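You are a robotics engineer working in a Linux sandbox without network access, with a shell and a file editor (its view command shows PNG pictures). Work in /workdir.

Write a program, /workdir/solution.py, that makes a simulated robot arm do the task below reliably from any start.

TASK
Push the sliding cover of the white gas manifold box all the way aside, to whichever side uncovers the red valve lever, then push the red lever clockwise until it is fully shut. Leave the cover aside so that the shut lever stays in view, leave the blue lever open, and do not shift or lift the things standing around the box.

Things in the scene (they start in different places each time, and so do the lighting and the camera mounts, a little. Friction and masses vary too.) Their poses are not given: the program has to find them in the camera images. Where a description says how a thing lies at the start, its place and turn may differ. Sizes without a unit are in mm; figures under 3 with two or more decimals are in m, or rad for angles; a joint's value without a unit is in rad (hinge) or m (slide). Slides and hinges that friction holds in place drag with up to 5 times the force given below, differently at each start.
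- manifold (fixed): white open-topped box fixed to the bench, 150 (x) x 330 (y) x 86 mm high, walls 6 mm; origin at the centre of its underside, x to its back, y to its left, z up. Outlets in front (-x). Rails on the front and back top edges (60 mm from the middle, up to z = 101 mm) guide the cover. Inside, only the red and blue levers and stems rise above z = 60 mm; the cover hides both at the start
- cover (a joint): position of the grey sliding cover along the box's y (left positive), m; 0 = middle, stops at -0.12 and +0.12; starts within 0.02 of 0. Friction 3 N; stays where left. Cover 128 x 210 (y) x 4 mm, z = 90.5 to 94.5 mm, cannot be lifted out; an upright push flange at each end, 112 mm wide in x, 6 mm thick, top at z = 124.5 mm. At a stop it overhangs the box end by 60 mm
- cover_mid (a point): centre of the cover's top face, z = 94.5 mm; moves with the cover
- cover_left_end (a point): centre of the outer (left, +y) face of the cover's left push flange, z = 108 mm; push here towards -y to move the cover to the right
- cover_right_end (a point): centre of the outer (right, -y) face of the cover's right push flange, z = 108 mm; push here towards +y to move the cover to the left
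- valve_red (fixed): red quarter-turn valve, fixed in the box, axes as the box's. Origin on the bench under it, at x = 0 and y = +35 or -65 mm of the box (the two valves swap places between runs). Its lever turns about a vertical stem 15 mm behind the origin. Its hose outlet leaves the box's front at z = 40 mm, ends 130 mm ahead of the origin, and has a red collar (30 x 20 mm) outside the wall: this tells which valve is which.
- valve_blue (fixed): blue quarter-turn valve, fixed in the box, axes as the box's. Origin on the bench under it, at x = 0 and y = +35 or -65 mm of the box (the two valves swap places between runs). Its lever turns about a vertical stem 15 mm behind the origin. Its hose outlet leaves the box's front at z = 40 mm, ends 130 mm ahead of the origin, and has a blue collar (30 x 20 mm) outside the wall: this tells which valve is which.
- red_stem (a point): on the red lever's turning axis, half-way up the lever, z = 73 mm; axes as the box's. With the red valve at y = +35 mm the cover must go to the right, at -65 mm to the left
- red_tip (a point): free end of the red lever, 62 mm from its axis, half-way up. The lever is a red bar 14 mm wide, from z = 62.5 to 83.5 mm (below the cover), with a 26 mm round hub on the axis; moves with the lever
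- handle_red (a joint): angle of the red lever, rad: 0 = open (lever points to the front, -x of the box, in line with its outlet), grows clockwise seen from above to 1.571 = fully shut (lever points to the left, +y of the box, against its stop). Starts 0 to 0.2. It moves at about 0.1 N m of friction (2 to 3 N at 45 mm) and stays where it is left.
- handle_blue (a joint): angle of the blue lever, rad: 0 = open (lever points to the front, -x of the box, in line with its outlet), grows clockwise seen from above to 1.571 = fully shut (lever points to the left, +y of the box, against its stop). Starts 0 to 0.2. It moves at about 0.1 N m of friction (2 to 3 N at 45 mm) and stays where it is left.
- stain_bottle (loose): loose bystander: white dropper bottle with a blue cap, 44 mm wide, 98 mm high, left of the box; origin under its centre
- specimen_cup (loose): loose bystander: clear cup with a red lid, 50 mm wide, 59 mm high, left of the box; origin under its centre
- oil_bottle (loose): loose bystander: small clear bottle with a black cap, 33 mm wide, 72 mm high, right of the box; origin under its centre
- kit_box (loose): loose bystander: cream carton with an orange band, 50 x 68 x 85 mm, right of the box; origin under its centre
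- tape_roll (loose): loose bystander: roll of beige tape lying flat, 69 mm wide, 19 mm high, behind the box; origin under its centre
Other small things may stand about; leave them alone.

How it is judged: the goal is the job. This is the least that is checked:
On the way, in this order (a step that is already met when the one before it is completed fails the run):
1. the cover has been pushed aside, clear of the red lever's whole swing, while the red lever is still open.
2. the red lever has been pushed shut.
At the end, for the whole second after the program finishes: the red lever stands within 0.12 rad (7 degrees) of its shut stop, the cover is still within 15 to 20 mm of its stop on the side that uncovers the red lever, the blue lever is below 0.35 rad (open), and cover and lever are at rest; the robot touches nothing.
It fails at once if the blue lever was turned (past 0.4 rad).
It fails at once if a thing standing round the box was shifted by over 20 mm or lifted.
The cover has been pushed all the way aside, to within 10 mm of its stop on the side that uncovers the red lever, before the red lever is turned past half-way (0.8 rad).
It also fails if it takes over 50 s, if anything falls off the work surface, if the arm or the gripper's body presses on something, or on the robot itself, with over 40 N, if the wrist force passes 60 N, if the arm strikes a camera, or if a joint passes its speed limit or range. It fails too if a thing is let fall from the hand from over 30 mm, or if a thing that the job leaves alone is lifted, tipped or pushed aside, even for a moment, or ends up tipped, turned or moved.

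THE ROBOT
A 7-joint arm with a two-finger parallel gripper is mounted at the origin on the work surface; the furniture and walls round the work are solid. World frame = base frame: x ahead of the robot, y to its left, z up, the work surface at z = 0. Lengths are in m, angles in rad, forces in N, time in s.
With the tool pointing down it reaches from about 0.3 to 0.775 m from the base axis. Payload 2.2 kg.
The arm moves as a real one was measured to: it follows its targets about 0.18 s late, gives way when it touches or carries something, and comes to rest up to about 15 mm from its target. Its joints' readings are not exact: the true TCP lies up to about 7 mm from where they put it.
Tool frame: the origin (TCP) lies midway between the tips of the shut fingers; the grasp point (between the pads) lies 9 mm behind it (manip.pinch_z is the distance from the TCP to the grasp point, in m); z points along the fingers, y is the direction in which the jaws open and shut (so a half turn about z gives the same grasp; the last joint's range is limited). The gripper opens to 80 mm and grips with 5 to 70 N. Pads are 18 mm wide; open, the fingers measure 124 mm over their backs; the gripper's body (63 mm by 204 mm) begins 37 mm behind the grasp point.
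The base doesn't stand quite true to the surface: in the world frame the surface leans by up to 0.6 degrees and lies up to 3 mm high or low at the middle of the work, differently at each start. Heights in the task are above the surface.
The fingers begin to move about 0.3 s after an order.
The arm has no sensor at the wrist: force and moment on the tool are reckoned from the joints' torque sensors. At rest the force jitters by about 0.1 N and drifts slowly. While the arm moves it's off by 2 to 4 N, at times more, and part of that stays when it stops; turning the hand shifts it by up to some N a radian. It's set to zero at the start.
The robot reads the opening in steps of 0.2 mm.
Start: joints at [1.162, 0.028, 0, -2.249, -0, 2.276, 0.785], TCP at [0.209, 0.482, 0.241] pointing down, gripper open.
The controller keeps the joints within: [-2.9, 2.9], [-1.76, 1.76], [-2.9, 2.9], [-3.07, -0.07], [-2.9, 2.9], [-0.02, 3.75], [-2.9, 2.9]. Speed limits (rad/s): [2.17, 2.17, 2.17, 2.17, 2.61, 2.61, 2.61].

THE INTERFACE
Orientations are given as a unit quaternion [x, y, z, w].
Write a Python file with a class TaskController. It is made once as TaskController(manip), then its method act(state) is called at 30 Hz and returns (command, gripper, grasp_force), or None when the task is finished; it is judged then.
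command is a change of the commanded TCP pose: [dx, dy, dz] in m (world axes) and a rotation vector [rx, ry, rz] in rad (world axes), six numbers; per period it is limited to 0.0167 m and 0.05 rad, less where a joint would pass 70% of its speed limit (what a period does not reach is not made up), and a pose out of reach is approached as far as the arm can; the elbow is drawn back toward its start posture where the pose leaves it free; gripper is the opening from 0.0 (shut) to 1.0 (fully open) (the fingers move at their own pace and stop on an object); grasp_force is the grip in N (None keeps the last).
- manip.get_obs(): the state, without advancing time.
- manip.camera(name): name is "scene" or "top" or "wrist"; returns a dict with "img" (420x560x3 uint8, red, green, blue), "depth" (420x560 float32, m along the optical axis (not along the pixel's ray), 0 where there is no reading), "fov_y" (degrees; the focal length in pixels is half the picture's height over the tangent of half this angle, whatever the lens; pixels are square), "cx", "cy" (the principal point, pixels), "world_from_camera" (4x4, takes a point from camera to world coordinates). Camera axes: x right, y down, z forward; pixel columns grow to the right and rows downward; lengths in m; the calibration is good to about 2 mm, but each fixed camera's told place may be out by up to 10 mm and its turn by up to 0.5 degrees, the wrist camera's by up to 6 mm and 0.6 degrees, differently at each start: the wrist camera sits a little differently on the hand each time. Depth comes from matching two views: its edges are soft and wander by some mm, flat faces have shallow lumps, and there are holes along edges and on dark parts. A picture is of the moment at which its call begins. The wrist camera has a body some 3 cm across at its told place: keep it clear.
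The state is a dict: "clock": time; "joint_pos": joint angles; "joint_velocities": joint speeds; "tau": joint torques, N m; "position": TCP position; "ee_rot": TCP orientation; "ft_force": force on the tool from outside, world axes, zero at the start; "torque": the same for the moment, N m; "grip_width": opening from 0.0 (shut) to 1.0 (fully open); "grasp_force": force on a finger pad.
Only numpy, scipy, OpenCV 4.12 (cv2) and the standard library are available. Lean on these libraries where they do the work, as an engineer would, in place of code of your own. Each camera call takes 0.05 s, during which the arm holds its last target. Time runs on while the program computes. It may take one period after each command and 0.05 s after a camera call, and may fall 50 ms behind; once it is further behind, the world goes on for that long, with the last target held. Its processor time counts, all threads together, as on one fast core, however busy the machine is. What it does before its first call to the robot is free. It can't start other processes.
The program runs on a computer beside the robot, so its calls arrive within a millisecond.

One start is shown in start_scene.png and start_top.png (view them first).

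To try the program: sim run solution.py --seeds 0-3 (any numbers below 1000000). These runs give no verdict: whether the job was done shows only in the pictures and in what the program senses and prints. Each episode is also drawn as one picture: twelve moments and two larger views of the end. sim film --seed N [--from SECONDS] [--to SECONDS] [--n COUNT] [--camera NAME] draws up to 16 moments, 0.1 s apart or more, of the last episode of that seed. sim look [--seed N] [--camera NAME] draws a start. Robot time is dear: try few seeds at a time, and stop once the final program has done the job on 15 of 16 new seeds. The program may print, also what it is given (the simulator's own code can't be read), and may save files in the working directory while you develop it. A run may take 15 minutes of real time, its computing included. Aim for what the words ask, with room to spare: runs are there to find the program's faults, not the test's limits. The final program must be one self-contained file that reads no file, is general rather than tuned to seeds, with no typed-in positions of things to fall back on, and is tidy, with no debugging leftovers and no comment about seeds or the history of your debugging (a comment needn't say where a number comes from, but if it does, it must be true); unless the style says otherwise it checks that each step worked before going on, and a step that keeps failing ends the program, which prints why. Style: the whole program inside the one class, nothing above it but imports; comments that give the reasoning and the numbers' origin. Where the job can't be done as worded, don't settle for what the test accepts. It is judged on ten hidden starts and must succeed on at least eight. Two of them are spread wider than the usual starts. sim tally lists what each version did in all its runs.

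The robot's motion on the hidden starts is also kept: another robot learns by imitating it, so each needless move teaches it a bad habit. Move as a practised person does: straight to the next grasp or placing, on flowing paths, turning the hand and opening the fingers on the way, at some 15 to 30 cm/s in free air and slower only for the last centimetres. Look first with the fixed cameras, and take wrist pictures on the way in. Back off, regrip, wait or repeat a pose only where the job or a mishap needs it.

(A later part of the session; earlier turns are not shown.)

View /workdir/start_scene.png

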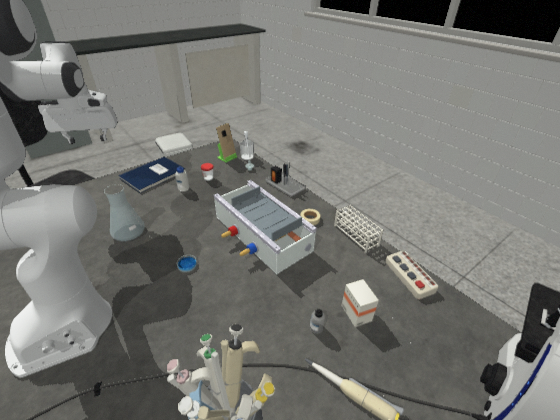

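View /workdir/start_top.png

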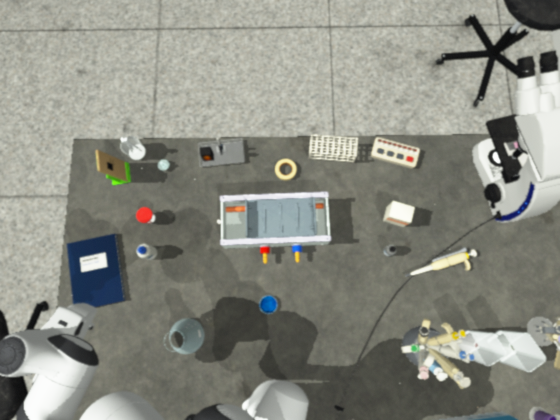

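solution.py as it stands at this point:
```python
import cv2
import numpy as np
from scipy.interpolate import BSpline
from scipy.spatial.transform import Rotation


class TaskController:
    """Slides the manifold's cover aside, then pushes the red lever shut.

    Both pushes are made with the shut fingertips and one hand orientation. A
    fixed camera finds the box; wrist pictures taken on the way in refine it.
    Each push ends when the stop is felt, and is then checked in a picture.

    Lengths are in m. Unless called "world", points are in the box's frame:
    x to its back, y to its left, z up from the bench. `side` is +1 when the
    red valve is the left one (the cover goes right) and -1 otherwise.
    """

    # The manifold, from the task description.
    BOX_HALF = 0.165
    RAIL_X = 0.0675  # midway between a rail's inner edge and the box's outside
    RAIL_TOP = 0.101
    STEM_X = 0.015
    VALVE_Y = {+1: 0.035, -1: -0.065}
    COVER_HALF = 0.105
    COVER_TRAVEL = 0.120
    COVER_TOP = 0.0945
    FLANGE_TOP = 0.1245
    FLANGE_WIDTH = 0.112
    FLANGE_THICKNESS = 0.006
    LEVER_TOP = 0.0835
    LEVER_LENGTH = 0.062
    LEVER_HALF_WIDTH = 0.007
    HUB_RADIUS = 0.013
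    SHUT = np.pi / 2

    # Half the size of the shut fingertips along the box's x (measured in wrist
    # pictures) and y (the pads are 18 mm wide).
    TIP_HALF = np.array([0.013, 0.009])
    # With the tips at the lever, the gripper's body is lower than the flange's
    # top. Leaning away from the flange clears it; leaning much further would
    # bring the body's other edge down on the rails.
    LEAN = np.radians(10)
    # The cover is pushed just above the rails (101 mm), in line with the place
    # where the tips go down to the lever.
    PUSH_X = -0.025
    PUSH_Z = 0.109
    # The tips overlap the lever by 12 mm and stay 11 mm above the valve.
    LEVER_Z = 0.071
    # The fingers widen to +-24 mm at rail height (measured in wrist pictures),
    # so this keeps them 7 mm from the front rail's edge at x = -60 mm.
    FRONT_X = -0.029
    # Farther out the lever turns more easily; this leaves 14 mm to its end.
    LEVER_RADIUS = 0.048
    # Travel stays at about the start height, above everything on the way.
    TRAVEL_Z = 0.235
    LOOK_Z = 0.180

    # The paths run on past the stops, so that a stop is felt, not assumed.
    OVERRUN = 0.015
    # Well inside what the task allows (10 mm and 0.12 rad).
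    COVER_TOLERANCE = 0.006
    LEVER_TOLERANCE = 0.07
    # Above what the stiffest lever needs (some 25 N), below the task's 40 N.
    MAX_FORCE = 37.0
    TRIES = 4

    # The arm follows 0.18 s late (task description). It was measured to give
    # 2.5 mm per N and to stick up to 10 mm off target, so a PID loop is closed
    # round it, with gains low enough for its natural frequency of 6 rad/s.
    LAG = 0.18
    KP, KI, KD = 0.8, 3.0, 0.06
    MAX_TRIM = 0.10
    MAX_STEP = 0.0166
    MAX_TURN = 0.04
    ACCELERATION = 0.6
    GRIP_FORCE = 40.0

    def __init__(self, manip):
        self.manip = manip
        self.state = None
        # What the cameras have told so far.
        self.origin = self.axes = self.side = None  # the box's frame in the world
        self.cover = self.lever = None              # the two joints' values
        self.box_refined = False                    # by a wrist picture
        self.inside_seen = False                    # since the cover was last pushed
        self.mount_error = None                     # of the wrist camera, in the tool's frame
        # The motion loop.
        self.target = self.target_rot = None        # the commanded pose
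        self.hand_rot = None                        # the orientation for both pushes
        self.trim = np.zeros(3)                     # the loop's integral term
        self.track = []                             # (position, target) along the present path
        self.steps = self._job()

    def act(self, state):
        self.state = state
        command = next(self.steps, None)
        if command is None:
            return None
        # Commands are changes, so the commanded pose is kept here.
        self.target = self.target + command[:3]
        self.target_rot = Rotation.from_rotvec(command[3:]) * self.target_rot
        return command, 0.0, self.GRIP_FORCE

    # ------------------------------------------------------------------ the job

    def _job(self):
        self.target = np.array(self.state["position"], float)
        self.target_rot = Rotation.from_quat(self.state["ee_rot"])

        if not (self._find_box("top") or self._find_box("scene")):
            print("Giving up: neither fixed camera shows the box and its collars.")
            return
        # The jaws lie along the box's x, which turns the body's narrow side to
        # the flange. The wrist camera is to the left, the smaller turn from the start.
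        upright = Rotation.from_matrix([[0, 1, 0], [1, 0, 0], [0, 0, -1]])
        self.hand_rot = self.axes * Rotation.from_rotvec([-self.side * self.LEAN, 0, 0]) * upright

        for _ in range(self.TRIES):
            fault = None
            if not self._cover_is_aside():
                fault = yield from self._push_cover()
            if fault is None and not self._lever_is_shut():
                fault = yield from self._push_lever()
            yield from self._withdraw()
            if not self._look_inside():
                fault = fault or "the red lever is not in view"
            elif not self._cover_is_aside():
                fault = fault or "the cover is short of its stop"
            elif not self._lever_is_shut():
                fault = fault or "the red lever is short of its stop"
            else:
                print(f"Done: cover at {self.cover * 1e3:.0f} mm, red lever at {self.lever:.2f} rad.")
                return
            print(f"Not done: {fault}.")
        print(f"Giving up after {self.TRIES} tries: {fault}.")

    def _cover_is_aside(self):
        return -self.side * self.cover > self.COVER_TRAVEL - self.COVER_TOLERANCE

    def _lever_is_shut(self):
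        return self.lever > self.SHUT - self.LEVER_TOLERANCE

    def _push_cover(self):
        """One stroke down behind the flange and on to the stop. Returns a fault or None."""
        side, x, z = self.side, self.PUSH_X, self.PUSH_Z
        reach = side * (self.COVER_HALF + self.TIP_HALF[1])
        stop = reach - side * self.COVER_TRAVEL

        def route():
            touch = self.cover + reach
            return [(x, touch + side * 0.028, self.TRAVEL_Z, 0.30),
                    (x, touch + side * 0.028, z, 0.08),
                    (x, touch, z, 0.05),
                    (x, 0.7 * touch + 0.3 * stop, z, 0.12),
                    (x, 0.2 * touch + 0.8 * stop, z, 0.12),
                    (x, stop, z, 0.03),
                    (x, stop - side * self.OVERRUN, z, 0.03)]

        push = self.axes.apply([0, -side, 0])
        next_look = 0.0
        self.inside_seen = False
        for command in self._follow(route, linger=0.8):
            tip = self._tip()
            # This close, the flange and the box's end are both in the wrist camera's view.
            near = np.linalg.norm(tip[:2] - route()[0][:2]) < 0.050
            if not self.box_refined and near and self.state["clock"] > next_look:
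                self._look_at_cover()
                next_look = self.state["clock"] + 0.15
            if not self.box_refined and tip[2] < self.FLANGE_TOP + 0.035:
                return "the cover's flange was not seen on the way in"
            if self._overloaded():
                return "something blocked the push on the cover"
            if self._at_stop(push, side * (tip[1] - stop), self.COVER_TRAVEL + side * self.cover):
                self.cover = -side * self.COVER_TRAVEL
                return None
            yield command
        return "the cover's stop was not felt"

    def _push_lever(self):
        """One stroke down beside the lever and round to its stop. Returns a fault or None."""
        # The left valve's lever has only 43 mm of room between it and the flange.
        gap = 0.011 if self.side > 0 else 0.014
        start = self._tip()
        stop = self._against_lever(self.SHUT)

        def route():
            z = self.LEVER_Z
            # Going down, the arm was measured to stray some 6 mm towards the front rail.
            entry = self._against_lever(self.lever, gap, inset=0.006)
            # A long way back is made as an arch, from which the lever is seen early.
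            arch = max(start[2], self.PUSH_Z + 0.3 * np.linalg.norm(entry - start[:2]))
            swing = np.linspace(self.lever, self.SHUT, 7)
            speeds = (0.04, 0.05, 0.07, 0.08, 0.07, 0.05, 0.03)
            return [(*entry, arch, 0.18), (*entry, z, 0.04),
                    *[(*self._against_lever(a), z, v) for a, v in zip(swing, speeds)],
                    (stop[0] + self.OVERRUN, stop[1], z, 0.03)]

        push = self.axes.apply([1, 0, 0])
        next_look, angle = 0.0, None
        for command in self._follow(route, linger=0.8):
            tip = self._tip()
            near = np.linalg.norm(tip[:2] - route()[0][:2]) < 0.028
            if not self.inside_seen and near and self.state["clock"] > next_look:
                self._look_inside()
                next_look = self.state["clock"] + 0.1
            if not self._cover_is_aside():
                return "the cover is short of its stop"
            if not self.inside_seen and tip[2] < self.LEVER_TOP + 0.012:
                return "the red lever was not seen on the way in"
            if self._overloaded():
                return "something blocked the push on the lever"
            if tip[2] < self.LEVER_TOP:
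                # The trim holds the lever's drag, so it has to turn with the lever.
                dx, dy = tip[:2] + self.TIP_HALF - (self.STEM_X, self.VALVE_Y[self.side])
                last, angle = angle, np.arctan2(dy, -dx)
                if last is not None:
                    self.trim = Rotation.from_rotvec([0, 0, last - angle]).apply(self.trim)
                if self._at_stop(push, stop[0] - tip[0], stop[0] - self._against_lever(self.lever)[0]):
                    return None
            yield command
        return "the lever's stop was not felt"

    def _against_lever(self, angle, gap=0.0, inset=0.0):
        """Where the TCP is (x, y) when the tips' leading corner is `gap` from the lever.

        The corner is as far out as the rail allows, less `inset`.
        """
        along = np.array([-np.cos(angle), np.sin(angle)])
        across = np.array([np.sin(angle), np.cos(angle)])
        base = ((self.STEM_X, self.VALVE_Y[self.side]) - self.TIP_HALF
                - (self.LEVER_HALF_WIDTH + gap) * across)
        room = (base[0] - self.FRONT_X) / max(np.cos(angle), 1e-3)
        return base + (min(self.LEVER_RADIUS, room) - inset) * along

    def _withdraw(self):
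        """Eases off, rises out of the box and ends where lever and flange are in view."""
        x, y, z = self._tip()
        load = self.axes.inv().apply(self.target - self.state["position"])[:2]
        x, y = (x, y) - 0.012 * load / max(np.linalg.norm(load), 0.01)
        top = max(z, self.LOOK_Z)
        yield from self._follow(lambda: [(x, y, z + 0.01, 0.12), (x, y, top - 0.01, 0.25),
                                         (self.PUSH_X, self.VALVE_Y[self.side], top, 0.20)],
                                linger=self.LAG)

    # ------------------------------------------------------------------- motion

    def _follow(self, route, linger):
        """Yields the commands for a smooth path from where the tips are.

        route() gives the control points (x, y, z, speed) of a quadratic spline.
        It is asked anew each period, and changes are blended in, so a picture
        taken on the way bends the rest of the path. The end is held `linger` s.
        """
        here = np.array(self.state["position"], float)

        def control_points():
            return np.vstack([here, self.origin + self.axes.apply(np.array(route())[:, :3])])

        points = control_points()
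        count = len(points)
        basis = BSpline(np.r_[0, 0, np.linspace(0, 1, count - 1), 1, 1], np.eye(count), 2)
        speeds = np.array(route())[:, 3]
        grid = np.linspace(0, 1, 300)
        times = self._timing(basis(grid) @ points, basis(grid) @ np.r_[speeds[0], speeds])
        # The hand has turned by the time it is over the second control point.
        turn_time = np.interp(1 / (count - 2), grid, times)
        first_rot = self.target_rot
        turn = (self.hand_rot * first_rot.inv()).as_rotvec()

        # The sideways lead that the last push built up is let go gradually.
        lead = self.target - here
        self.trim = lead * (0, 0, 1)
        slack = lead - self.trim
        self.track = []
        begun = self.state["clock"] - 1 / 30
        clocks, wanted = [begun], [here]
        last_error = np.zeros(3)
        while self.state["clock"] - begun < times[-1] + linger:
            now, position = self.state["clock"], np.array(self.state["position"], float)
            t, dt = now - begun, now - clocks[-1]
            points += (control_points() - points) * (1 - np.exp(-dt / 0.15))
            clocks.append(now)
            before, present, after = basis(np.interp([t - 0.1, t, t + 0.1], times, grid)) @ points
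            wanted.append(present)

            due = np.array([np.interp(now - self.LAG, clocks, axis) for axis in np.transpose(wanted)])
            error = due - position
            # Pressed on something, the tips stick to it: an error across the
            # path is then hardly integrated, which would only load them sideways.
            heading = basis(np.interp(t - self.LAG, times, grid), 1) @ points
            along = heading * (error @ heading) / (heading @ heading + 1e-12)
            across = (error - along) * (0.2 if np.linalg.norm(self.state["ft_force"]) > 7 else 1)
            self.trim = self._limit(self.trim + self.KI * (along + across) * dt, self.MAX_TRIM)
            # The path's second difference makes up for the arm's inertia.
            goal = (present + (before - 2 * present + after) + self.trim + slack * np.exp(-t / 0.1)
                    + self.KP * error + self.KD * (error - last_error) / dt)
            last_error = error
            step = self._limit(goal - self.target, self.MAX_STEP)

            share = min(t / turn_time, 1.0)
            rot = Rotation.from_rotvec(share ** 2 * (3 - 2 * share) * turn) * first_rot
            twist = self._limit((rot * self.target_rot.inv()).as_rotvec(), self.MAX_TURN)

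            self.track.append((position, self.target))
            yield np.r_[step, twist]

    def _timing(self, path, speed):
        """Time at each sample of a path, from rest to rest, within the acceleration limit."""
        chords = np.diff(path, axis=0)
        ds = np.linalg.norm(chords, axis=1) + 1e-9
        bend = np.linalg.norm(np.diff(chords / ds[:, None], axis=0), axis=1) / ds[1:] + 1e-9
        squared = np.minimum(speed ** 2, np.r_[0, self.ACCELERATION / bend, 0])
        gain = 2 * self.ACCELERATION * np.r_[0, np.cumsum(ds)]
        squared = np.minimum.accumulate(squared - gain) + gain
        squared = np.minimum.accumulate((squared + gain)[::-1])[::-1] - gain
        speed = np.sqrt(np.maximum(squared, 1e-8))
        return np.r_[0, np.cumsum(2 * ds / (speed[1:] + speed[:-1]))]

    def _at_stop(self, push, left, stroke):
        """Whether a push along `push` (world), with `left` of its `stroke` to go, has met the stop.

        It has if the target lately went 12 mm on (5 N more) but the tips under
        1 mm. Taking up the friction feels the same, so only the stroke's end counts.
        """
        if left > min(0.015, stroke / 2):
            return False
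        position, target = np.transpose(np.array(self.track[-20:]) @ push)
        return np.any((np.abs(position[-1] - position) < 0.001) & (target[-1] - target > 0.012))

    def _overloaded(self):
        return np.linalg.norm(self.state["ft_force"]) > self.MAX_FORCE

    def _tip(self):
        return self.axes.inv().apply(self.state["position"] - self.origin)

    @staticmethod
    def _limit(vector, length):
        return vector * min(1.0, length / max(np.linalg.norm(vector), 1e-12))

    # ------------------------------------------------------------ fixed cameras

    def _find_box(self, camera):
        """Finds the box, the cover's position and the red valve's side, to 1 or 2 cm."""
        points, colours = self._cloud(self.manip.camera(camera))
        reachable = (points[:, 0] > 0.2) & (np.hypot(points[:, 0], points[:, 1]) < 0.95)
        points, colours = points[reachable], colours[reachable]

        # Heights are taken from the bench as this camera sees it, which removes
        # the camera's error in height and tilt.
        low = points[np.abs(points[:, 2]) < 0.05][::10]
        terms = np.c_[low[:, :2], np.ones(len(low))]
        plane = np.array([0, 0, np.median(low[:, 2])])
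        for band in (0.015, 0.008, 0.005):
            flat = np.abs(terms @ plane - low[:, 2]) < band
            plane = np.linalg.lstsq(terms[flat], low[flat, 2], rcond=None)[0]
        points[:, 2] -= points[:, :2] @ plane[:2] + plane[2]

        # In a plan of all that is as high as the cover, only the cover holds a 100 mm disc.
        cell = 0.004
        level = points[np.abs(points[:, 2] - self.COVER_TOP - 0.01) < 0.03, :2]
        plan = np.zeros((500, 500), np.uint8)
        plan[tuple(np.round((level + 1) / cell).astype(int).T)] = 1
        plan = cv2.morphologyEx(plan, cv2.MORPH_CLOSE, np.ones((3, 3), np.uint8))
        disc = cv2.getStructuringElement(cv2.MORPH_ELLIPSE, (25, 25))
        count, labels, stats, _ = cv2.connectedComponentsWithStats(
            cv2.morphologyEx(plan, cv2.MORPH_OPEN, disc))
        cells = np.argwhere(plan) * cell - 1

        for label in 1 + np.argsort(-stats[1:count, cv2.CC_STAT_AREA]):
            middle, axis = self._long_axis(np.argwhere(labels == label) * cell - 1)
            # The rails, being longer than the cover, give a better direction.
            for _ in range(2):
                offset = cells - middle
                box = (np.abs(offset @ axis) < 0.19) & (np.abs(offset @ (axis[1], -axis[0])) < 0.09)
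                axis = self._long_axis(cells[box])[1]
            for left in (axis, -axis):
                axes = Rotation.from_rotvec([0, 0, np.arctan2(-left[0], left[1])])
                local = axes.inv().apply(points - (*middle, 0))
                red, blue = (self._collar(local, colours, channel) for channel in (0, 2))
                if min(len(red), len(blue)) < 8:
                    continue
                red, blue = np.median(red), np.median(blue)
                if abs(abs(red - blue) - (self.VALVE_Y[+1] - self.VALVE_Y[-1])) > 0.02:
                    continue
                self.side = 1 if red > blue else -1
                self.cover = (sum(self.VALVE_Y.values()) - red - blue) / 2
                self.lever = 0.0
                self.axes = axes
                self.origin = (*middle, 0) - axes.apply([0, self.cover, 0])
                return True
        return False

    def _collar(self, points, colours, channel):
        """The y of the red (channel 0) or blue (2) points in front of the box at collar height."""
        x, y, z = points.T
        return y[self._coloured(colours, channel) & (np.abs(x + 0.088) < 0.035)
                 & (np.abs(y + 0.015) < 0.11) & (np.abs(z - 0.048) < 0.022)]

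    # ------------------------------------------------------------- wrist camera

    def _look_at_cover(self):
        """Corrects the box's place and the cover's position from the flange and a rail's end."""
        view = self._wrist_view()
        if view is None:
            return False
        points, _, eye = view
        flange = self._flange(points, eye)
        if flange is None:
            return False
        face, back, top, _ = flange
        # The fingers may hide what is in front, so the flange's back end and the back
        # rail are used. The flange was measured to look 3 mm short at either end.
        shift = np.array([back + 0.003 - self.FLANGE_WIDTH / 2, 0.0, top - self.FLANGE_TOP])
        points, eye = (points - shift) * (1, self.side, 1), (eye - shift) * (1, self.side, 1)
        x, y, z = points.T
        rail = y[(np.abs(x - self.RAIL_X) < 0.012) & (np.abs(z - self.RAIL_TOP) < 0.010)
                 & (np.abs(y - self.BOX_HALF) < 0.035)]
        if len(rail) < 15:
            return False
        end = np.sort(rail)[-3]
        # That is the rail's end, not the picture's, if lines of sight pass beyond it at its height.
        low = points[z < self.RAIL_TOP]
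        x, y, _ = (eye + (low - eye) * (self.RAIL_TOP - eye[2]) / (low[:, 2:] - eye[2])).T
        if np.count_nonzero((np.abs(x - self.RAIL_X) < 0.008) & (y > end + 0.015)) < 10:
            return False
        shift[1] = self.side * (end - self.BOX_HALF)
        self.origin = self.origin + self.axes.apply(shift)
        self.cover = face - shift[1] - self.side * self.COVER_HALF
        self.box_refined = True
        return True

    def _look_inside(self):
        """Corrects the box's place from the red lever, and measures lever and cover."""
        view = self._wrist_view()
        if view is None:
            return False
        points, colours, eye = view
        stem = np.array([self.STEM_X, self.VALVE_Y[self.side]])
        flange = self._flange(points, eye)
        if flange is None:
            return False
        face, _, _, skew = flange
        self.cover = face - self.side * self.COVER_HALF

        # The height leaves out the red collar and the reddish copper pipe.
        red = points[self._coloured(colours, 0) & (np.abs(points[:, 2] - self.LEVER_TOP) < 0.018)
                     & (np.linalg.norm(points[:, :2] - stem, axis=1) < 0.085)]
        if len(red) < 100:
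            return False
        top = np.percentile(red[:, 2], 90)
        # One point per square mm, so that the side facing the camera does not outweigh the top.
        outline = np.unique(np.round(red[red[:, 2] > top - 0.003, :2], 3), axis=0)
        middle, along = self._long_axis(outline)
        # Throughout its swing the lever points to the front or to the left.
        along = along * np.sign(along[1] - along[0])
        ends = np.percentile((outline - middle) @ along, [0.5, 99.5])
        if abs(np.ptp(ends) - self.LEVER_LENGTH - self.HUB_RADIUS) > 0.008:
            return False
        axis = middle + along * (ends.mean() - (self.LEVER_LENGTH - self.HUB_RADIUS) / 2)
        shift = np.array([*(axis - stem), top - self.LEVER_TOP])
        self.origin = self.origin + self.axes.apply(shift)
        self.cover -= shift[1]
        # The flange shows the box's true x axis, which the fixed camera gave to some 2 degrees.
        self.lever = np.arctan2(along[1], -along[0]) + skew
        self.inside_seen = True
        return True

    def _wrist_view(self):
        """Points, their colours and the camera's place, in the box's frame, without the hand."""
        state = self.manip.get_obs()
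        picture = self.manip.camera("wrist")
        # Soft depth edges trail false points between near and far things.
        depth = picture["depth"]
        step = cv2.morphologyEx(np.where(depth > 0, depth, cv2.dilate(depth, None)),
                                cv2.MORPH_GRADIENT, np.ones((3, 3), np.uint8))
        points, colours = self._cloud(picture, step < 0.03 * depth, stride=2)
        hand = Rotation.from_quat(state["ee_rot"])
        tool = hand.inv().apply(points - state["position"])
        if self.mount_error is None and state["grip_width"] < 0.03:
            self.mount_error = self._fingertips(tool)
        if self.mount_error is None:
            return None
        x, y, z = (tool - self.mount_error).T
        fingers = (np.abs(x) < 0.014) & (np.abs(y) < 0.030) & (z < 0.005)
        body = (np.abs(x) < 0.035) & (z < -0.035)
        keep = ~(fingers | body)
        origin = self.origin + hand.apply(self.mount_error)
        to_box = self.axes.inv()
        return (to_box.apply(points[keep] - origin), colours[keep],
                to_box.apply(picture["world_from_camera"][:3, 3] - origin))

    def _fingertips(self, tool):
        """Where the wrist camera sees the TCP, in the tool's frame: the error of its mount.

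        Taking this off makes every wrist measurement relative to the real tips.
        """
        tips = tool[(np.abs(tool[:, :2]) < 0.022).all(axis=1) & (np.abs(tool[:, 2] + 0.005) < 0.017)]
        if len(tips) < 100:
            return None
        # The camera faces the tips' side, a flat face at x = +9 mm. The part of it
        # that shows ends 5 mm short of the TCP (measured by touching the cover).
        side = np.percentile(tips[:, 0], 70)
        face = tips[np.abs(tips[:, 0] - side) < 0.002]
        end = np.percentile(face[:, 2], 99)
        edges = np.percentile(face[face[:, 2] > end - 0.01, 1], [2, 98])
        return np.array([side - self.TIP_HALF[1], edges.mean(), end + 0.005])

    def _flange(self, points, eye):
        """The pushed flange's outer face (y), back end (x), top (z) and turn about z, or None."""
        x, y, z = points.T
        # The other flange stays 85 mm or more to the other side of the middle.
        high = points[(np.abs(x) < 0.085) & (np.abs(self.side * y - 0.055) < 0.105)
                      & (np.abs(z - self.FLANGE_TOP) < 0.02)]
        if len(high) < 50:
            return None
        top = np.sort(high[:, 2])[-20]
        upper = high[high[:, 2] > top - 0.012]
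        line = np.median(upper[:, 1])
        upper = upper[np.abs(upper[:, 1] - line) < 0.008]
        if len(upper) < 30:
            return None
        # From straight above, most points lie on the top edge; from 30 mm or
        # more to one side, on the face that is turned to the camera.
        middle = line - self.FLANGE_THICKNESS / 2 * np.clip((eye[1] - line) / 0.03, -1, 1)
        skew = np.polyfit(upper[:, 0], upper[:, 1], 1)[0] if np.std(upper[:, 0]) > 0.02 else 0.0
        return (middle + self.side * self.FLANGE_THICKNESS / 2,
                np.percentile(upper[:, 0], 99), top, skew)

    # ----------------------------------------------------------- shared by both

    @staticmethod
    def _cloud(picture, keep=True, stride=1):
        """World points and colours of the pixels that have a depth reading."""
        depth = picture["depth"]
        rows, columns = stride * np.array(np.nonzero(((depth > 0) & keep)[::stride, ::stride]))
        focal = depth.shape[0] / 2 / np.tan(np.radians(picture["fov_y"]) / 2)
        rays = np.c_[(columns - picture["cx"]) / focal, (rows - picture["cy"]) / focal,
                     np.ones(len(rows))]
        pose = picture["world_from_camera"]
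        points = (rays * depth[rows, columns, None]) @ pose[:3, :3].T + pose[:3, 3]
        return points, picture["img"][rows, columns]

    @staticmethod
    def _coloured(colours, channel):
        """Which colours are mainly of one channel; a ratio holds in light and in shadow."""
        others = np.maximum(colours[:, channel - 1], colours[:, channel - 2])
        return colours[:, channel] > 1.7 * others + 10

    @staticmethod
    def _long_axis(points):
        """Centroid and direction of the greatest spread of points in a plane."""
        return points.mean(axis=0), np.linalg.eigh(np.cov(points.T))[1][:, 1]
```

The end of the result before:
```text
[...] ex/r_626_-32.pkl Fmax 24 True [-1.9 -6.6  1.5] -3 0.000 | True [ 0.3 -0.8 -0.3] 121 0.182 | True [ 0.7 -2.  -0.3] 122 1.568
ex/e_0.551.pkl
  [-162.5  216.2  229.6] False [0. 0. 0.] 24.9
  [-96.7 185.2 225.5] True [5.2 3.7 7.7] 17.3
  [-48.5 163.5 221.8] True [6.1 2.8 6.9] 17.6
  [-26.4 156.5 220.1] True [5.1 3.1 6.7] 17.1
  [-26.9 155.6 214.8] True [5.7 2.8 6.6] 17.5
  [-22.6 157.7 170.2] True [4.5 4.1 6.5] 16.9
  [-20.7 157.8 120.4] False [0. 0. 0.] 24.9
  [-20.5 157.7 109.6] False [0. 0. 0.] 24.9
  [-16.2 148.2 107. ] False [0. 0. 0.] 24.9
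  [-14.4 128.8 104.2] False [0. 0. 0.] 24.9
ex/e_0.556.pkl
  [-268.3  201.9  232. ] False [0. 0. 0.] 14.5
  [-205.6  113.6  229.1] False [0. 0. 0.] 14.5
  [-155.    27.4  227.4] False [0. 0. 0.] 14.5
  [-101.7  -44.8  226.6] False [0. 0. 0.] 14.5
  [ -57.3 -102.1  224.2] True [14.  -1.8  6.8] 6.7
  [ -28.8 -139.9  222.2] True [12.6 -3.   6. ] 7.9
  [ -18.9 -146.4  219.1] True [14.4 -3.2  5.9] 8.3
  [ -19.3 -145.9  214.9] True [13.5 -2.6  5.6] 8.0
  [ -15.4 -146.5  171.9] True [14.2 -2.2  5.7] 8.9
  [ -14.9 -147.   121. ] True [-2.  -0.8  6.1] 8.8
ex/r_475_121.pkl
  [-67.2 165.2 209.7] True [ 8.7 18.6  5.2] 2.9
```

```bash
cd /workdir; sed -i 's/The other flange stays 85 mm or more to the other side of the middle./The other flange starts 85 mm or more beyond the middle, and moves away./; s/(the pads are 18 mm wide)\./(the pads are 18 mm wide)./' solution.py; awk 'length>104{print FILENAME": "FNR": "length}' solution.py; sed -n 1,330p solution.py
```

```bash
cd /workdir; sim run solution.py --seeds 2000-2007
```

```text
import cv2
import numpy as np
from scipy.interpolate import BSpline
from scipy.spatial.transform import Rotation


class TaskController:
    """Slides the manifold's cover aside, then pushes the red lever shut.

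    Both pushes are made with the shut fingertips and one hand orientation. A
    fixed camera finds the box; wrist pictures taken on the way in refine it.
    Each push ends when the stop is felt, and is then checked in a picture.

    Lengths are in m. Unless called "world", points are in the box's frame:
    x to its back, y to its left, z up from the bench. `side` is +1 when the
    red valve is the left one (the cover goes right) and -1 otherwise.
    """

    # The manifold, from the task description.
    BOX_HALF = 0.165
    RAIL_X = 0.0675  # midway between a rail's inner edge and the box's outside
    RAIL_TOP = 0.101
    STEM_X = 0.015
    VALVE_Y = {+1: 0.035, -1: -0.065}
    COVER_HALF = 0.105
    COVER_TRAVEL = 0.120
    COVER_TOP = 0.0945
    FLANGE_TOP = 0.1245
    FLANGE_WIDTH = 0.112
    FLANGE_THICKNESS = 0.006
    LEVER_TOP = 0.0835
    LEVER_LENGTH = 0.062
    LEVER_HALF_WIDTH = 0.007
    HUB_RADIUS = 0.013
    SHUT = np.pi / 2

    # Half the size of the shut fingertips along the box's x (measured in wrist
    # pictures) and y (the pads are 18 mm wide).
    TIP_HALF = np.array([0.013, 0.009])
    # With the tips at the lever, the gripper's body is lower than the flange's
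    # top. Leaning away from the flange clears it; leaning much further would
    # bring the body's other edge down on the rails.
    LEAN = np.radians(10)
    # The cover is pushed just above the rails (101 mm), in line with the place
    # where the tips go down to the lever.
    PUSH_X = -0.025
    PUSH_Z = 0.109
    # The tips overlap the lever by 12 mm and stay 11 mm above the valve.
    LEVER_Z = 0.071
    # The fingers widen to +-24 mm at rail height (measured in wrist pictures),
    # so this keeps them 7 mm from the front rail's edge at x = -60 mm.
    FRONT_X = -0.029
    # Farther out the lever turns more easily; this leaves 14 mm to its end.
    LEVER_RADIUS = 0.048
    # Travel stays at about the start height, above everything on the way.
    TRAVEL_Z = 0.235
    LOOK_Z = 0.180

    # The paths run on past the stops, so that a stop is felt, not assumed.
    OVERRUN = 0.015
    # Well inside what the task allows (10 mm and 0.12 rad).
    COVER_TOLERANCE = 0.006
    LEVER_TOLERANCE = 0.07
    # Above what the stiffest lever needs (some 25 N), below the task's 40 N.
    MAX_FORCE = 37.0
    TRIES = 4

    # The arm follows 0.18 s late (task description). It was measured to give
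    # 2.5 mm per N and to stick up to 10 mm off target, so a PID loop is closed
    # round it, with gains low enough for its natural frequency of 6 rad/s.
    LAG = 0.18
    KP, KI, KD = 0.8, 3.0, 0.06
    MAX_TRIM = 0.10
    MAX_STEP = 0.0166
    MAX_TURN = 0.04
    ACCELERATION = 0.6
    GRIP_FORCE = 40.0

    def __init__(self, manip):
        self.manip = manip
        self.state = None
        # What the cameras have told so far.
        self.origin = self.axes = self.side = None  # the box's frame in the world
        self.cover = self.lever = None              # the two joints' values
        self.box_refined = False                    # by a wrist picture
        self.inside_seen = False                    # since the cover was last pushed
        self.mount_error = None                     # of the wrist camera, in the tool's frame
        # The motion loop.
        self.target = self.target_rot = None        # the commanded pose
        self.hand_rot = None                        # the orientation for both pushes
        self.trim = np.zeros(3)                     # the loop's integral term
        self.track = []                             # (position, target) along the present path
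        self.steps = self._job()

    def act(self, state):
        self.state = state
        command = next(self.steps, None)
        if command is None:
            return None
        # Commands are changes, so the commanded pose is kept here.
        self.target = self.target + command[:3]
        self.target_rot = Rotation.from_rotvec(command[3:]) * self.target_rot
        return command, 0.0, self.GRIP_FORCE

    # ------------------------------------------------------------------ the job

    def _job(self):
        self.target = np.array(self.state["position"], float)
        self.target_rot = Rotation.from_quat(self.state["ee_rot"])

        if not (self._find_box("top") or self._find_box("scene")):
            print("Giving up: neither fixed camera shows the box and its collars.")
            return
        # The jaws lie along the box's x, which turns the body's narrow side to
        # the flange. The wrist camera is to the left, the smaller turn from the start.
        upright = Rotation.from_matrix([[0, 1, 0], [1, 0, 0], [0, 0, -1]])
        self.hand_rot = self.axes * Rotation.from_rotvec([-self.side * self.LEAN, 0, 0]) * upright

        for _ in range(self.TRIES):
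            fault = None
            if not self._cover_is_aside():
                fault = yield from self._push_cover()
            if fault is None and not self._lever_is_shut():
                fault = yield from self._push_lever()
            yield from self._withdraw()
            if not self._look_inside():
                fault = fault or "the red lever is not in view"
            elif not self._cover_is_aside():
                fault = fault or "the cover is short of its stop"
            elif not self._lever_is_shut():
                fault = fault or "the red lever is short of its stop"
            else:
                print(f"Done: cover at {self.cover * 1e3:.0f} mm, red lever at {self.lever:.2f} rad.")
                return
            print(f"Not done: {fault}.")
        print(f"Giving up after {self.TRIES} tries: {fault}.")

    def _cover_is_aside(self):
        return -self.side * self.cover > self.COVER_TRAVEL - self.COVER_TOLERANCE

    def _lever_is_shut(self):
        return self.lever > self.SHUT - self.LEVER_TOLERANCE

    def _push_cover(self):
        """One stroke down behind the flange and on to the stop. Returns a fault or None."""
        side, x, z = self.side, self.PUSH_X, self.PUSH_Z
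        reach = side * (self.COVER_HALF + self.TIP_HALF[1])
        stop = reach - side * self.COVER_TRAVEL

        def route():
            touch = self.cover + reach
            return [(x, touch + side * 0.028, self.TRAVEL_Z, 0.30),
                    (x, touch + side * 0.028, z, 0.08),
                    (x, touch, z, 0.05),
                    (x, 0.7 * touch + 0.3 * stop, z, 0.12),
                    (x, 0.2 * touch + 0.8 * stop, z, 0.12),
                    (x, stop, z, 0.03),
                    (x, stop - side * self.OVERRUN, z, 0.03)]

        push = self.axes.apply([0, -side, 0])
        next_look = 0.0
        self.inside_seen = False
        for command in self._follow(route, linger=0.8):
            tip = self._tip()
            # This close, the flange and the box's end are both in the wrist camera's view.
            near = np.linalg.norm(tip[:2] - route()[0][:2]) < 0.050
            if not self.box_refined and near and self.state["clock"] > next_look:
                self._look_at_cover()
                next_look = self.state["clock"] + 0.15
            if not self.box_refined and tip[2] < self.FLANGE_TOP + 0.035:
                return "the cover's flange was not seen on the way in"
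            if self._overloaded():
                return "something blocked the push on the cover"
            if self._at_stop(push, side * (tip[1] - stop), self.COVER_TRAVEL + side * self.cover):
                self.cover = -side * self.COVER_TRAVEL
                return None
            yield command
        return "the cover's stop was not felt"

    def _push_lever(self):
        """One stroke down beside the lever and round to its stop. Returns a fault or None."""
        # The left valve's lever has only 43 mm of room between it and the flange.
        gap = 0.011 if self.side > 0 else 0.014
        start = self._tip()
        stop = self._against_lever(self.SHUT)

        def route():
            z = self.LEVER_Z
            # Going down, the arm was measured to stray some 6 mm towards the front rail.
            entry = self._against_lever(self.lever, gap, inset=0.006)
            # A long way back is made as an arch, from which the lever is seen early.
            arch = max(start[2], self.PUSH_Z + 0.3 * np.linalg.norm(entry - start[:2]))
            swing = np.linspace(self.lever, self.SHUT, 7)
            speeds = (0.04, 0.05, 0.07, 0.08, 0.07, 0.05, 0.03)
            return [(*entry, arch, 0.18), (*entry, z, 0.04),
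                    *[(*self._against_lever(a), z, v) for a, v in zip(swing, speeds)],
                    (stop[0] + self.OVERRUN, stop[1], z, 0.03)]

        push = self.axes.apply([1, 0, 0])
        next_look, angle = 0.0, None
        for command in self._follow(route, linger=0.8):
            tip = self._tip()
            near = np.linalg.norm(tip[:2] - route()[0][:2]) < 0.028
            if not self.inside_seen and near and self.state["clock"] > next_look:
                self._look_inside()
                next_look = self.state["clock"] + 0.1
            if not self._cover_is_aside():
                return "the cover is short of its stop"
            if not self.inside_seen and tip[2] < self.LEVER_TOP + 0.012:
                return "the red lever was not seen on the way in"
            if self._overloaded():
                return "something blocked the push on the lever"
            if tip[2] < self.LEVER_TOP:
                # The trim holds the lever's drag, so it has to turn with the lever.
                dx, dy = tip[:2] + self.TIP_HALF - (self.STEM_X, self.VALVE_Y[self.side])
                last, angle = angle, np.arctan2(dy, -dx)
                if last is not None:
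                    self.trim = Rotation.from_rotvec([0, 0, last - angle]).apply(self.trim)
                if self._at_stop(push, stop[0] - tip[0], stop[0] - self._against_lever(self.lever)[0]):
                    return None
            yield command
        return "the lever's stop was not felt"

    def _against_lever(self, angle, gap=0.0, inset=0.0):
        """Where the TCP is (x, y) when the tips' leading corner is `gap` from the lever.

        The corner is as far out as the rail allows, less `inset`.
        """
        along = np.array([-np.cos(angle), np.sin(angle)])
        across = np.array([np.sin(angle), np.cos(angle)])
        base = ((self.STEM_X, self.VALVE_Y[self.side]) - self.TIP_HALF
                - (self.LEVER_HALF_WIDTH + gap) * across)
        room = (base[0] - self.FRONT_X) / max(np.cos(angle), 1e-3)
        return base + (min(self.LEVER_RADIUS, room) - inset) * along

    def _withdraw(self):
        """Eases off, rises out of the box and ends where lever and flange are in view."""
        x, y, z = self._tip()
        load = self.axes.inv().apply(self.target - self.state["position"])[:2]
        x, y = (x, y) - 0.012 * load / max(np.linalg.norm(load), 0.01)
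        top = max(z, self.LOOK_Z)
        yield from self._follow(lambda: [(x, y, z + 0.01, 0.12), (x, y, top - 0.01, 0.25),
                                         (self.PUSH_X, self.VALVE_Y[self.side], top, 0.20)],
                                linger=self.LAG)

    # ------------------------------------------------------------------- motion

    def _follow(self, route, linger):
        """Yields the commands for a smooth path from where the tips are.

        route() gives the control points (x, y, z, speed) of a quadratic spline.
        It is asked anew each period, and changes are blended in, so a picture
        taken on the way bends the rest of the path. The end is held `linger` s.
        """
        here = np.array(self.state["position"], float)

        def control_points():
            return np.vstack([here, self.origin + self.axes.apply(np.array(route())[:, :3])])

        points = control_points()
        count = len(points)
        basis = BSpline(np.r_[0, 0, np.linspace(0, 1, count - 1), 1, 1], np.eye(count), 2)
        speeds = np.array(route())[:, 3]
        grid = np.linspace(0, 1, 300)
        times = self._timing(basis(grid) @ points, basis(grid) @ np.r_[speeds[0], speeds])
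        # The hand has turned by the time it is over the second control point.
        turn_time = np.interp(1 / (count - 2), grid, times)
        first_rot = self.target_rot
        turn = (self.hand_rot * first_rot.inv()).as_rotvec()

        # The sideways lead that the last push built up is let go gradually.
        lead = self.target - here
        self.trim = lead * (0, 0, 1)
        slack = lead - self.trim
        self.track = []
        begun = self.state["clock"] - 1 / 30
        clocks, wanted = [begun], [here]
        last_error = np.zeros(3)
        while self.state["clock"] - begun < times[-1] + linger:
            now, position = self.state["clock"], np.array(self.state["position"], float)
            t, dt = now - begun, now - clocks[-1]
            points += (control_points() - points) * (1 - np.exp(-dt / 0.15))
            clocks.append(now)
            before, present, after = basis(np.interp([t - 0.1, t, t + 0.1], times, grid)) @ points
            wanted.append(present)

            due = np.array([np.interp(now - self.LAG, clocks, axis) for axis in np.transpose(wanted)])
            error = due - position
            # Pressed on something, the tips stick to it: an error across the
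            # path is then hardly integrated, which would only load them sideways.
            heading = basis(np.interp(t - self.LAG, times, grid), 1) @ points
            along = heading * (error @ heading) / (heading @ heading + 1e-12)
            across = (error - along) * (0.2 if np.linalg.norm(self.state["ft_force"]) > 7 else 1)
            self.trim = self._limit(self.trim + self.KI * (along + across) * dt, self.MAX_TRIM)
            # The path's second difference makes up for the arm's inertia.
            goal = (present + (before - 2 * present + after) + self.trim + slack * np.exp(-t / 0.1)
                    + self.KP * error + self.KD * (error - last_error) / dt)
            last_error = error
            step = self._limit(goal - self.target, self.MAX_STEP)

            share = min(t / turn_time, 1.0)
            rot = Rotation.from_rotvec(share ** 2 * (3 - 2 * share) * turn) * first_rot
            twist = self._limit((rot * self.target_rot.inv()).as_rotvec(), self.MAX_TURN)

            self.track.append((position, self.target))
            yield np.r_[step, twist]

    def _timing(self, path, speed):
        """Time at each sample of a path, from rest to rest, within the acceleration limit."""
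        chords = np.diff(path, axis=0)
        ds = np.linalg.norm(chords, axis=1) + 1e-9
        bend = np.linalg.norm(np.diff(chords / ds[:, None], axis=0), axis=1) / ds[1:] + 1e-9
        squared = np.minimum(speed ** 2, np.r_[0, self.ACCELERATION / bend, 0])
        gain = 2 * self.ACCELERATION * np.r_[0, np.cumsum(ds)]
        squared = np.minimum.accumulate(squared - gain) + gain
        squared = np.minimum.accumulate((squared + gain)[::-1])[::-1] - gain
        speed = np.sqrt(np.maximum(squared, 1e-8))
        return np.r_[0, np.cumsum(2 * ds / (speed[1:] + speed[:-1]))]

    def _at_stop(self, push, left, stroke):
        """Whether a push along `push` (world), with `left` of its `stroke` to go, has met the stop.

        It has if the target lately went 12 mm on (5 N more) but the tips under
        1 mm. Taking up the friction feels the same, so only the stroke's end counts.
        """
        if left > min(0.015, stroke / 2):
            return False
        position, target = np.transpose(np.array(self.track[-20:]) @ push)
        return np.any((np.abs(position[-1] - position) < 0.001) & (target[-1] - target > 0.012))
```

```text
seed 2000: ran (9.3 s)
  peaks (forces smoothed over 0.04 s; joint_speed as a share of its limit): {'wrist_N': 18.1, 'joint_speed': 0.31}
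  printed:
    Done: cover at -121 mm, red lever at 1.58 rad.
seed 2001: ran (11.3 s)
  peaks (forces smoothed over 0.04 s; joint_speed as a share of its limit): {'wrist_N': 17.66, 'joint_speed': 0.47}
  printed:
    Done: cover at 123 mm, red lever at 1.58 rad.
seed 2002: ran (11.37 s)
  peaks (forces smoothed over 0.04 s; joint_speed as a share of its limit): {'wrist_N': 18.16, 'joint_speed': 0.41}
  printed:
    Done: cover at 122 mm, red lever at 1.59 rad.
seed 2003: ran (9.13 s)
  peaks (forces smoothed over 0.04 s; joint_speed as a share of its limit): {'wrist_N': 21.91, 'joint_speed': 0.35}
  printed:
    Done: cover at -121 mm, red lever at 1.58 rad.
seed 2004: ran (11.67 s)
  peaks (forces smoothed over 0.04 s; joint_speed as a share of its limit): {'wrist_N': 20.57, 'joint_speed': 0.5}
  printed:
    Done: cover at 122 mm, red lever at 1.58 rad.
seed 2005: ran (9.03 s)
  peaks (forces smoothed over 0.04 s; joint_speed as a share of its limit): {'wrist_N': 21.4, 'joint_speed': 0.38}
  printed:
    Done: cover at -122 mm, red lever at 1.57 rad.
seed 2006: ran (9.9 s)
  peaks (forces smoothed over 0.04 s; joint_speed as a share of its limit): {'wrist_N': 16.25, 'joint_speed': 0.29}
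  printed:
    Done: cover at -121 mm, red lever at 1.56 rad.
seed 2007: ran (9.87 s)
  peaks (forces smoothed over 0.04 s; joint_speed as a share of its limit): {'wrist_N': 23.26, 'joint_speed': 0.31}
  printed:
    Done: cover at -121 mm, red lever at 1.58 rad.
seed 2000 drawn, picture: /workdir/pics/film_38_2000.png
seed 2001 drawn, picture: /workdir/pics/film_38_2001.png
seed 2002 drawn, picture: /workdir/pics/film_38_2002.png
seed 2003 drawn, picture: /workdir/pics/film_38_2003.png
seed 2004 drawn, picture: /workdir/pics/film_38_2004.png
seed 2005 drawn, picture: /workdir/pics/film_38_2005.png
seed 2006 drawn, picture: /workdir/pics/film_38_2006.png
seed 2007 drawn, picture: /workdir/pics/film_38_2007.png
8 run
```

```bash
cd /workdir; sim run solution.py --seeds 2008-2015 | grep -v drawn; sim tally; python3 - <<'E'
import cv2,numpy as np,glob
I=[]
for s in range(2000,2016):
    im=cv2.imread(glob.glob(f'pics/film_*_{s}.png')[0]);I.append(cv2.putText(cv2.resize(im[675:],(640,240),interpolation=cv2.INTER_AREA),str(s),(5,40),0,.8,(0,255,0),2))
I+=[I[0]*0]*2
cv2.imwrite('a.png',np.vstack([np.hstack(I[i:i+3]) for i in range(0,18,3)]))
E
```

View /workdir/a.png

```text
seed 2008: ran (10.13 s)
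  peaks (forces smoothed over 0.04 s; joint_speed as a share of its limit): {'wrist_N': 20.69, 'joint_speed': 0.38}
  printed:
    Done: cover at 121 mm, red lever at 1.58 rad.
seed 2009: ran (11.13 s)
  peaks (forces smoothed over 0.04 s; joint_speed as a share of its limit): {'wrist_N': 18.18, 'joint_speed': 0.44}
  printed:
    Done: cover at 122 mm, red lever at 1.57 rad.
seed 2010: ran (9.57 s)
  peaks (forces smoothed over 0.04 s; joint_speed as a share of its limit): {'wrist_N': 26.09, 'joint_speed': 0.28}
  printed:
    Done: cover at -122 mm, red lever at 1.56 rad.
seed 2011: ran (9.13 s)
  peaks (forces smoothed over 0.04 s; joint_speed as a share of its limit): {'wrist_N': 23.04, 'joint_speed': 0.31}
  printed:
    Done: cover at -121 mm, red lever at 1.57 rad.
seed 2012: ran (11.23 s)
  peaks (forces smoothed over 0.04 s; joint_speed as a share of its limit): {'wrist_N': 20.03, 'joint_speed': 0.46}
  printed:
    Done: cover at 122 mm, red lever at 1.57 rad.
seed 2013: ran (11.73 s)
  peaks (forces smoothed over 0.04 s; joint_speed as a share of its limit): {'wrist_N': 23.93, 'joint_speed': 0.48}
  printed:
    Done: cover at 122 mm, red lever at 1.59 rad.
seed 2014: ran (9.43 s)
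  peaks (forces smoothed over 0.04 s; joint_speed as a share of its limit): {'wrist_N': 22.18, 'joint_speed': 0.3}
  printed:
    Done: cover at -122 mm, red lever at 1.57 rad.
seed 2015: ran (9.77 s)
  peaks (forces smoothed over 0.04 s; joint_speed as a share of its limit): {'wrist_N': 16.73, 'joint_speed': 0.34}
  printed:
    Done: cover at -120 mm, red lever at 1.58 rad.
8 run
version 1, grab.py: 8 runs, on seeds 0-7; peak wrist force 0 N, highest fall 0 mm, largest shift of a thing to be left alone 0 mm
version 2, ex1.py: 2 runs, on seeds 4-5; peak wrist force 17 N, highest fall 0 mm, largest shift of a thing to be left alone 0 mm
version 3, dev.py: 2 runs, on seeds 4-5; peak wrist force 25 N, highest fall 0 mm, largest shift of a thing to be left alone 0 mm
version 4, dev.py: 4 runs, on seeds 4-7; peak wrist force 25 N, highest fall 0 mm, largest shift of a thing to be left alone 0 mm
version 5, touch.py: 2 runs, on seeds 5-6; peak wrist force 6 N, highest fall 0 mm, largest shift of a thing to be left alone 0 mm
version 6, dev2.py: 2 runs, on seeds 5,7; peak wrist force 41 N, highest fall 0 mm, largest shift of a thing to be left alone 0 mm
version 7, dev2.py: 2 runs, on seeds 6-7; peak wrist force 22 N, highest fall 0 mm, largest shift of a thing to be left alone 0 mm
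version 8, dev.py: 8 runs, on seeds 100-107; peak wrist force 24 N, highest fall 0 mm, largest shift of a thing to be left alone 0 mm
version 9, solution.py as it stands: 16 runs, on seeds 2000-2015; peak wrist force 26 N, highest fall 0 mm, largest shift of a thing to be left alone 0 mm
```

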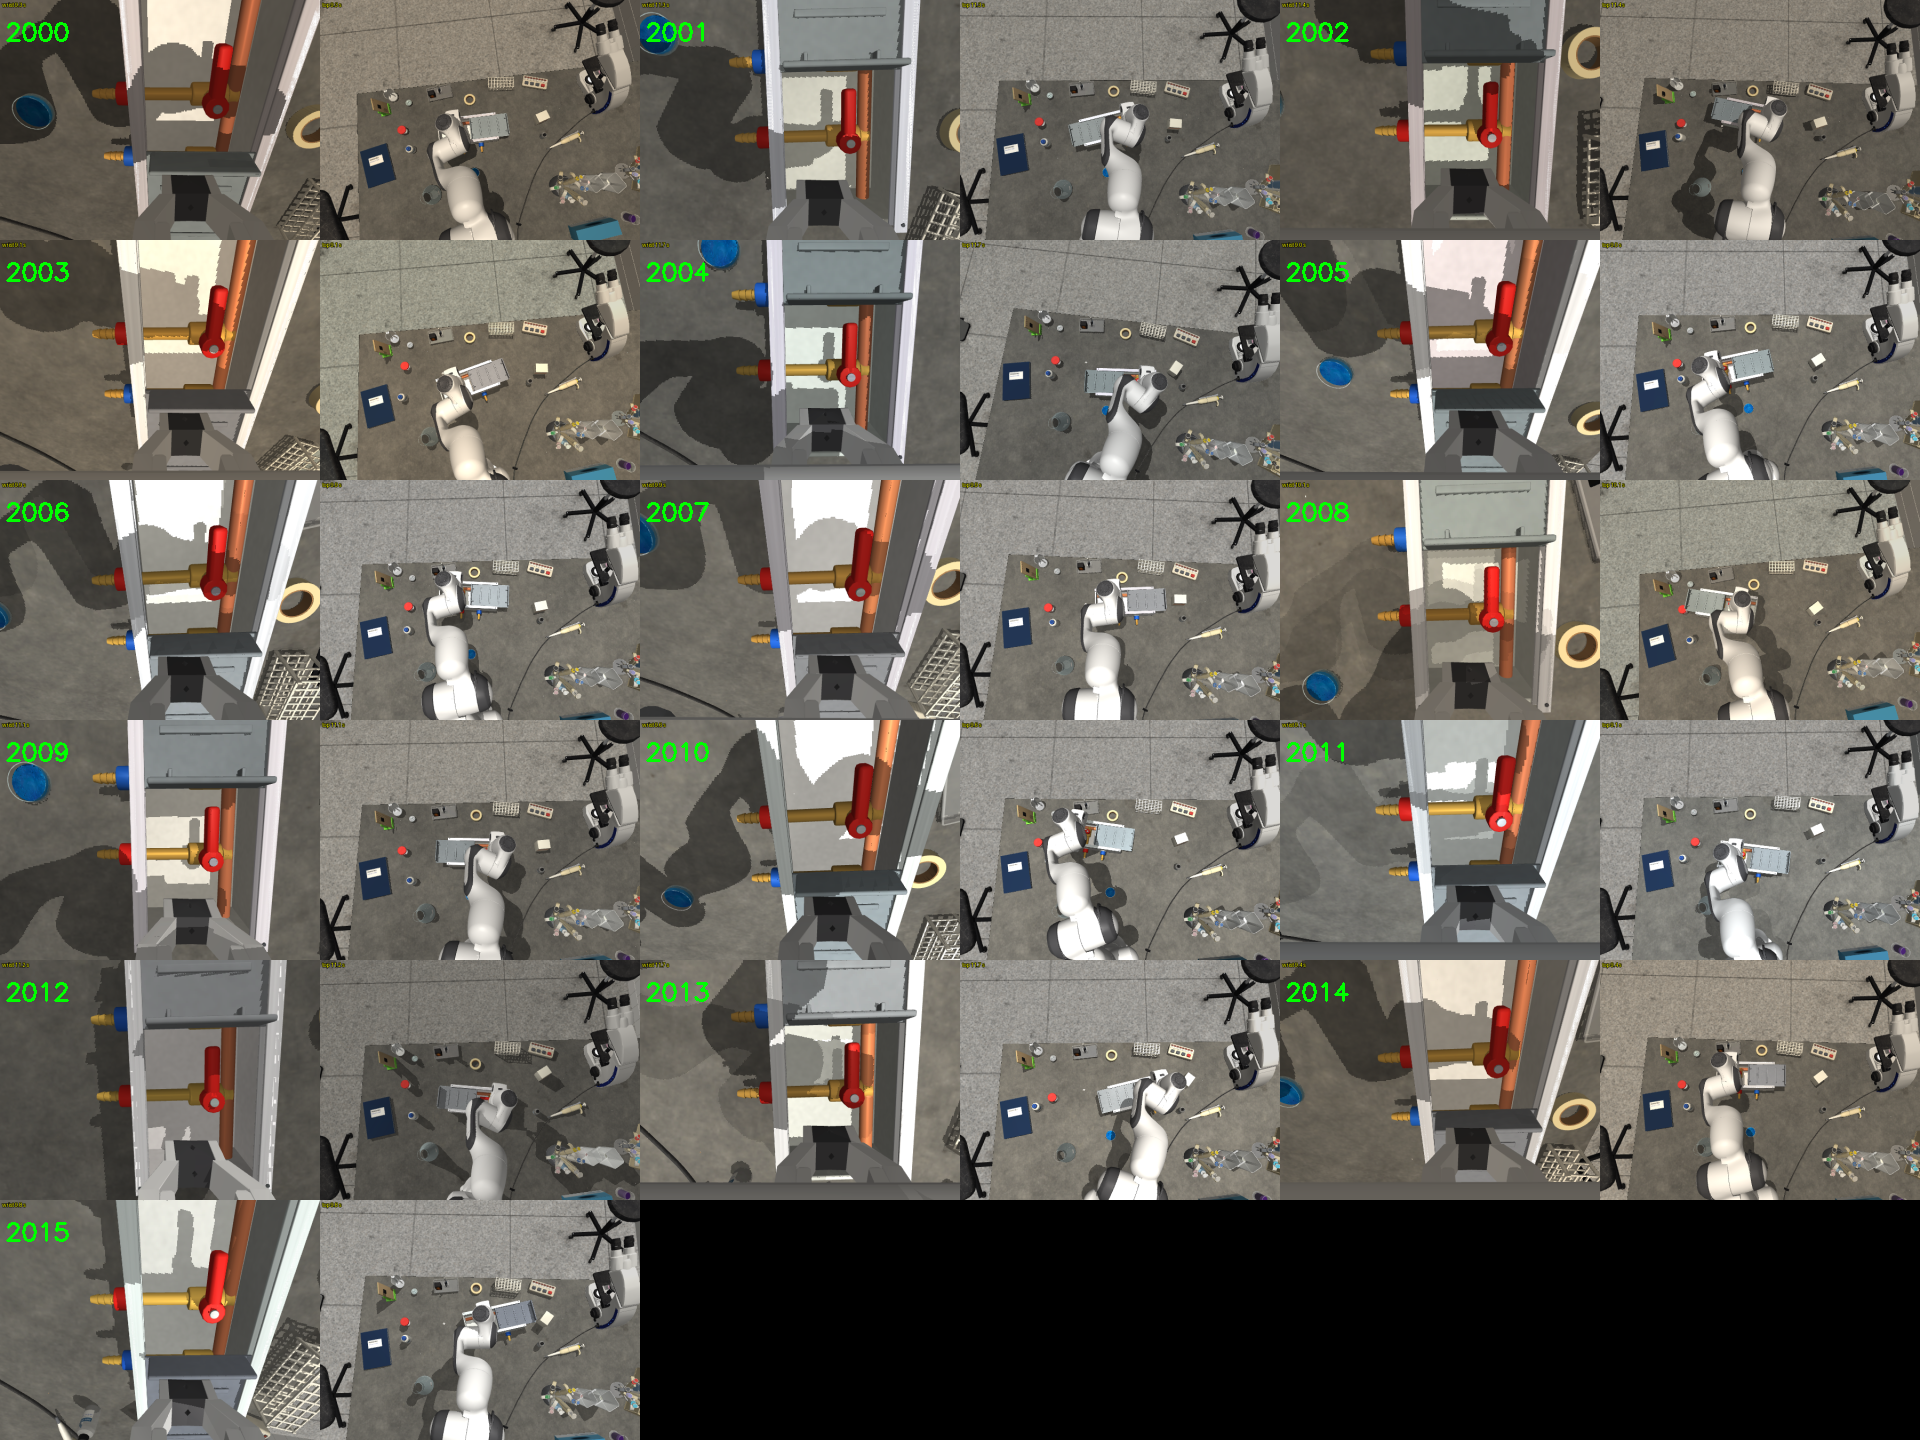

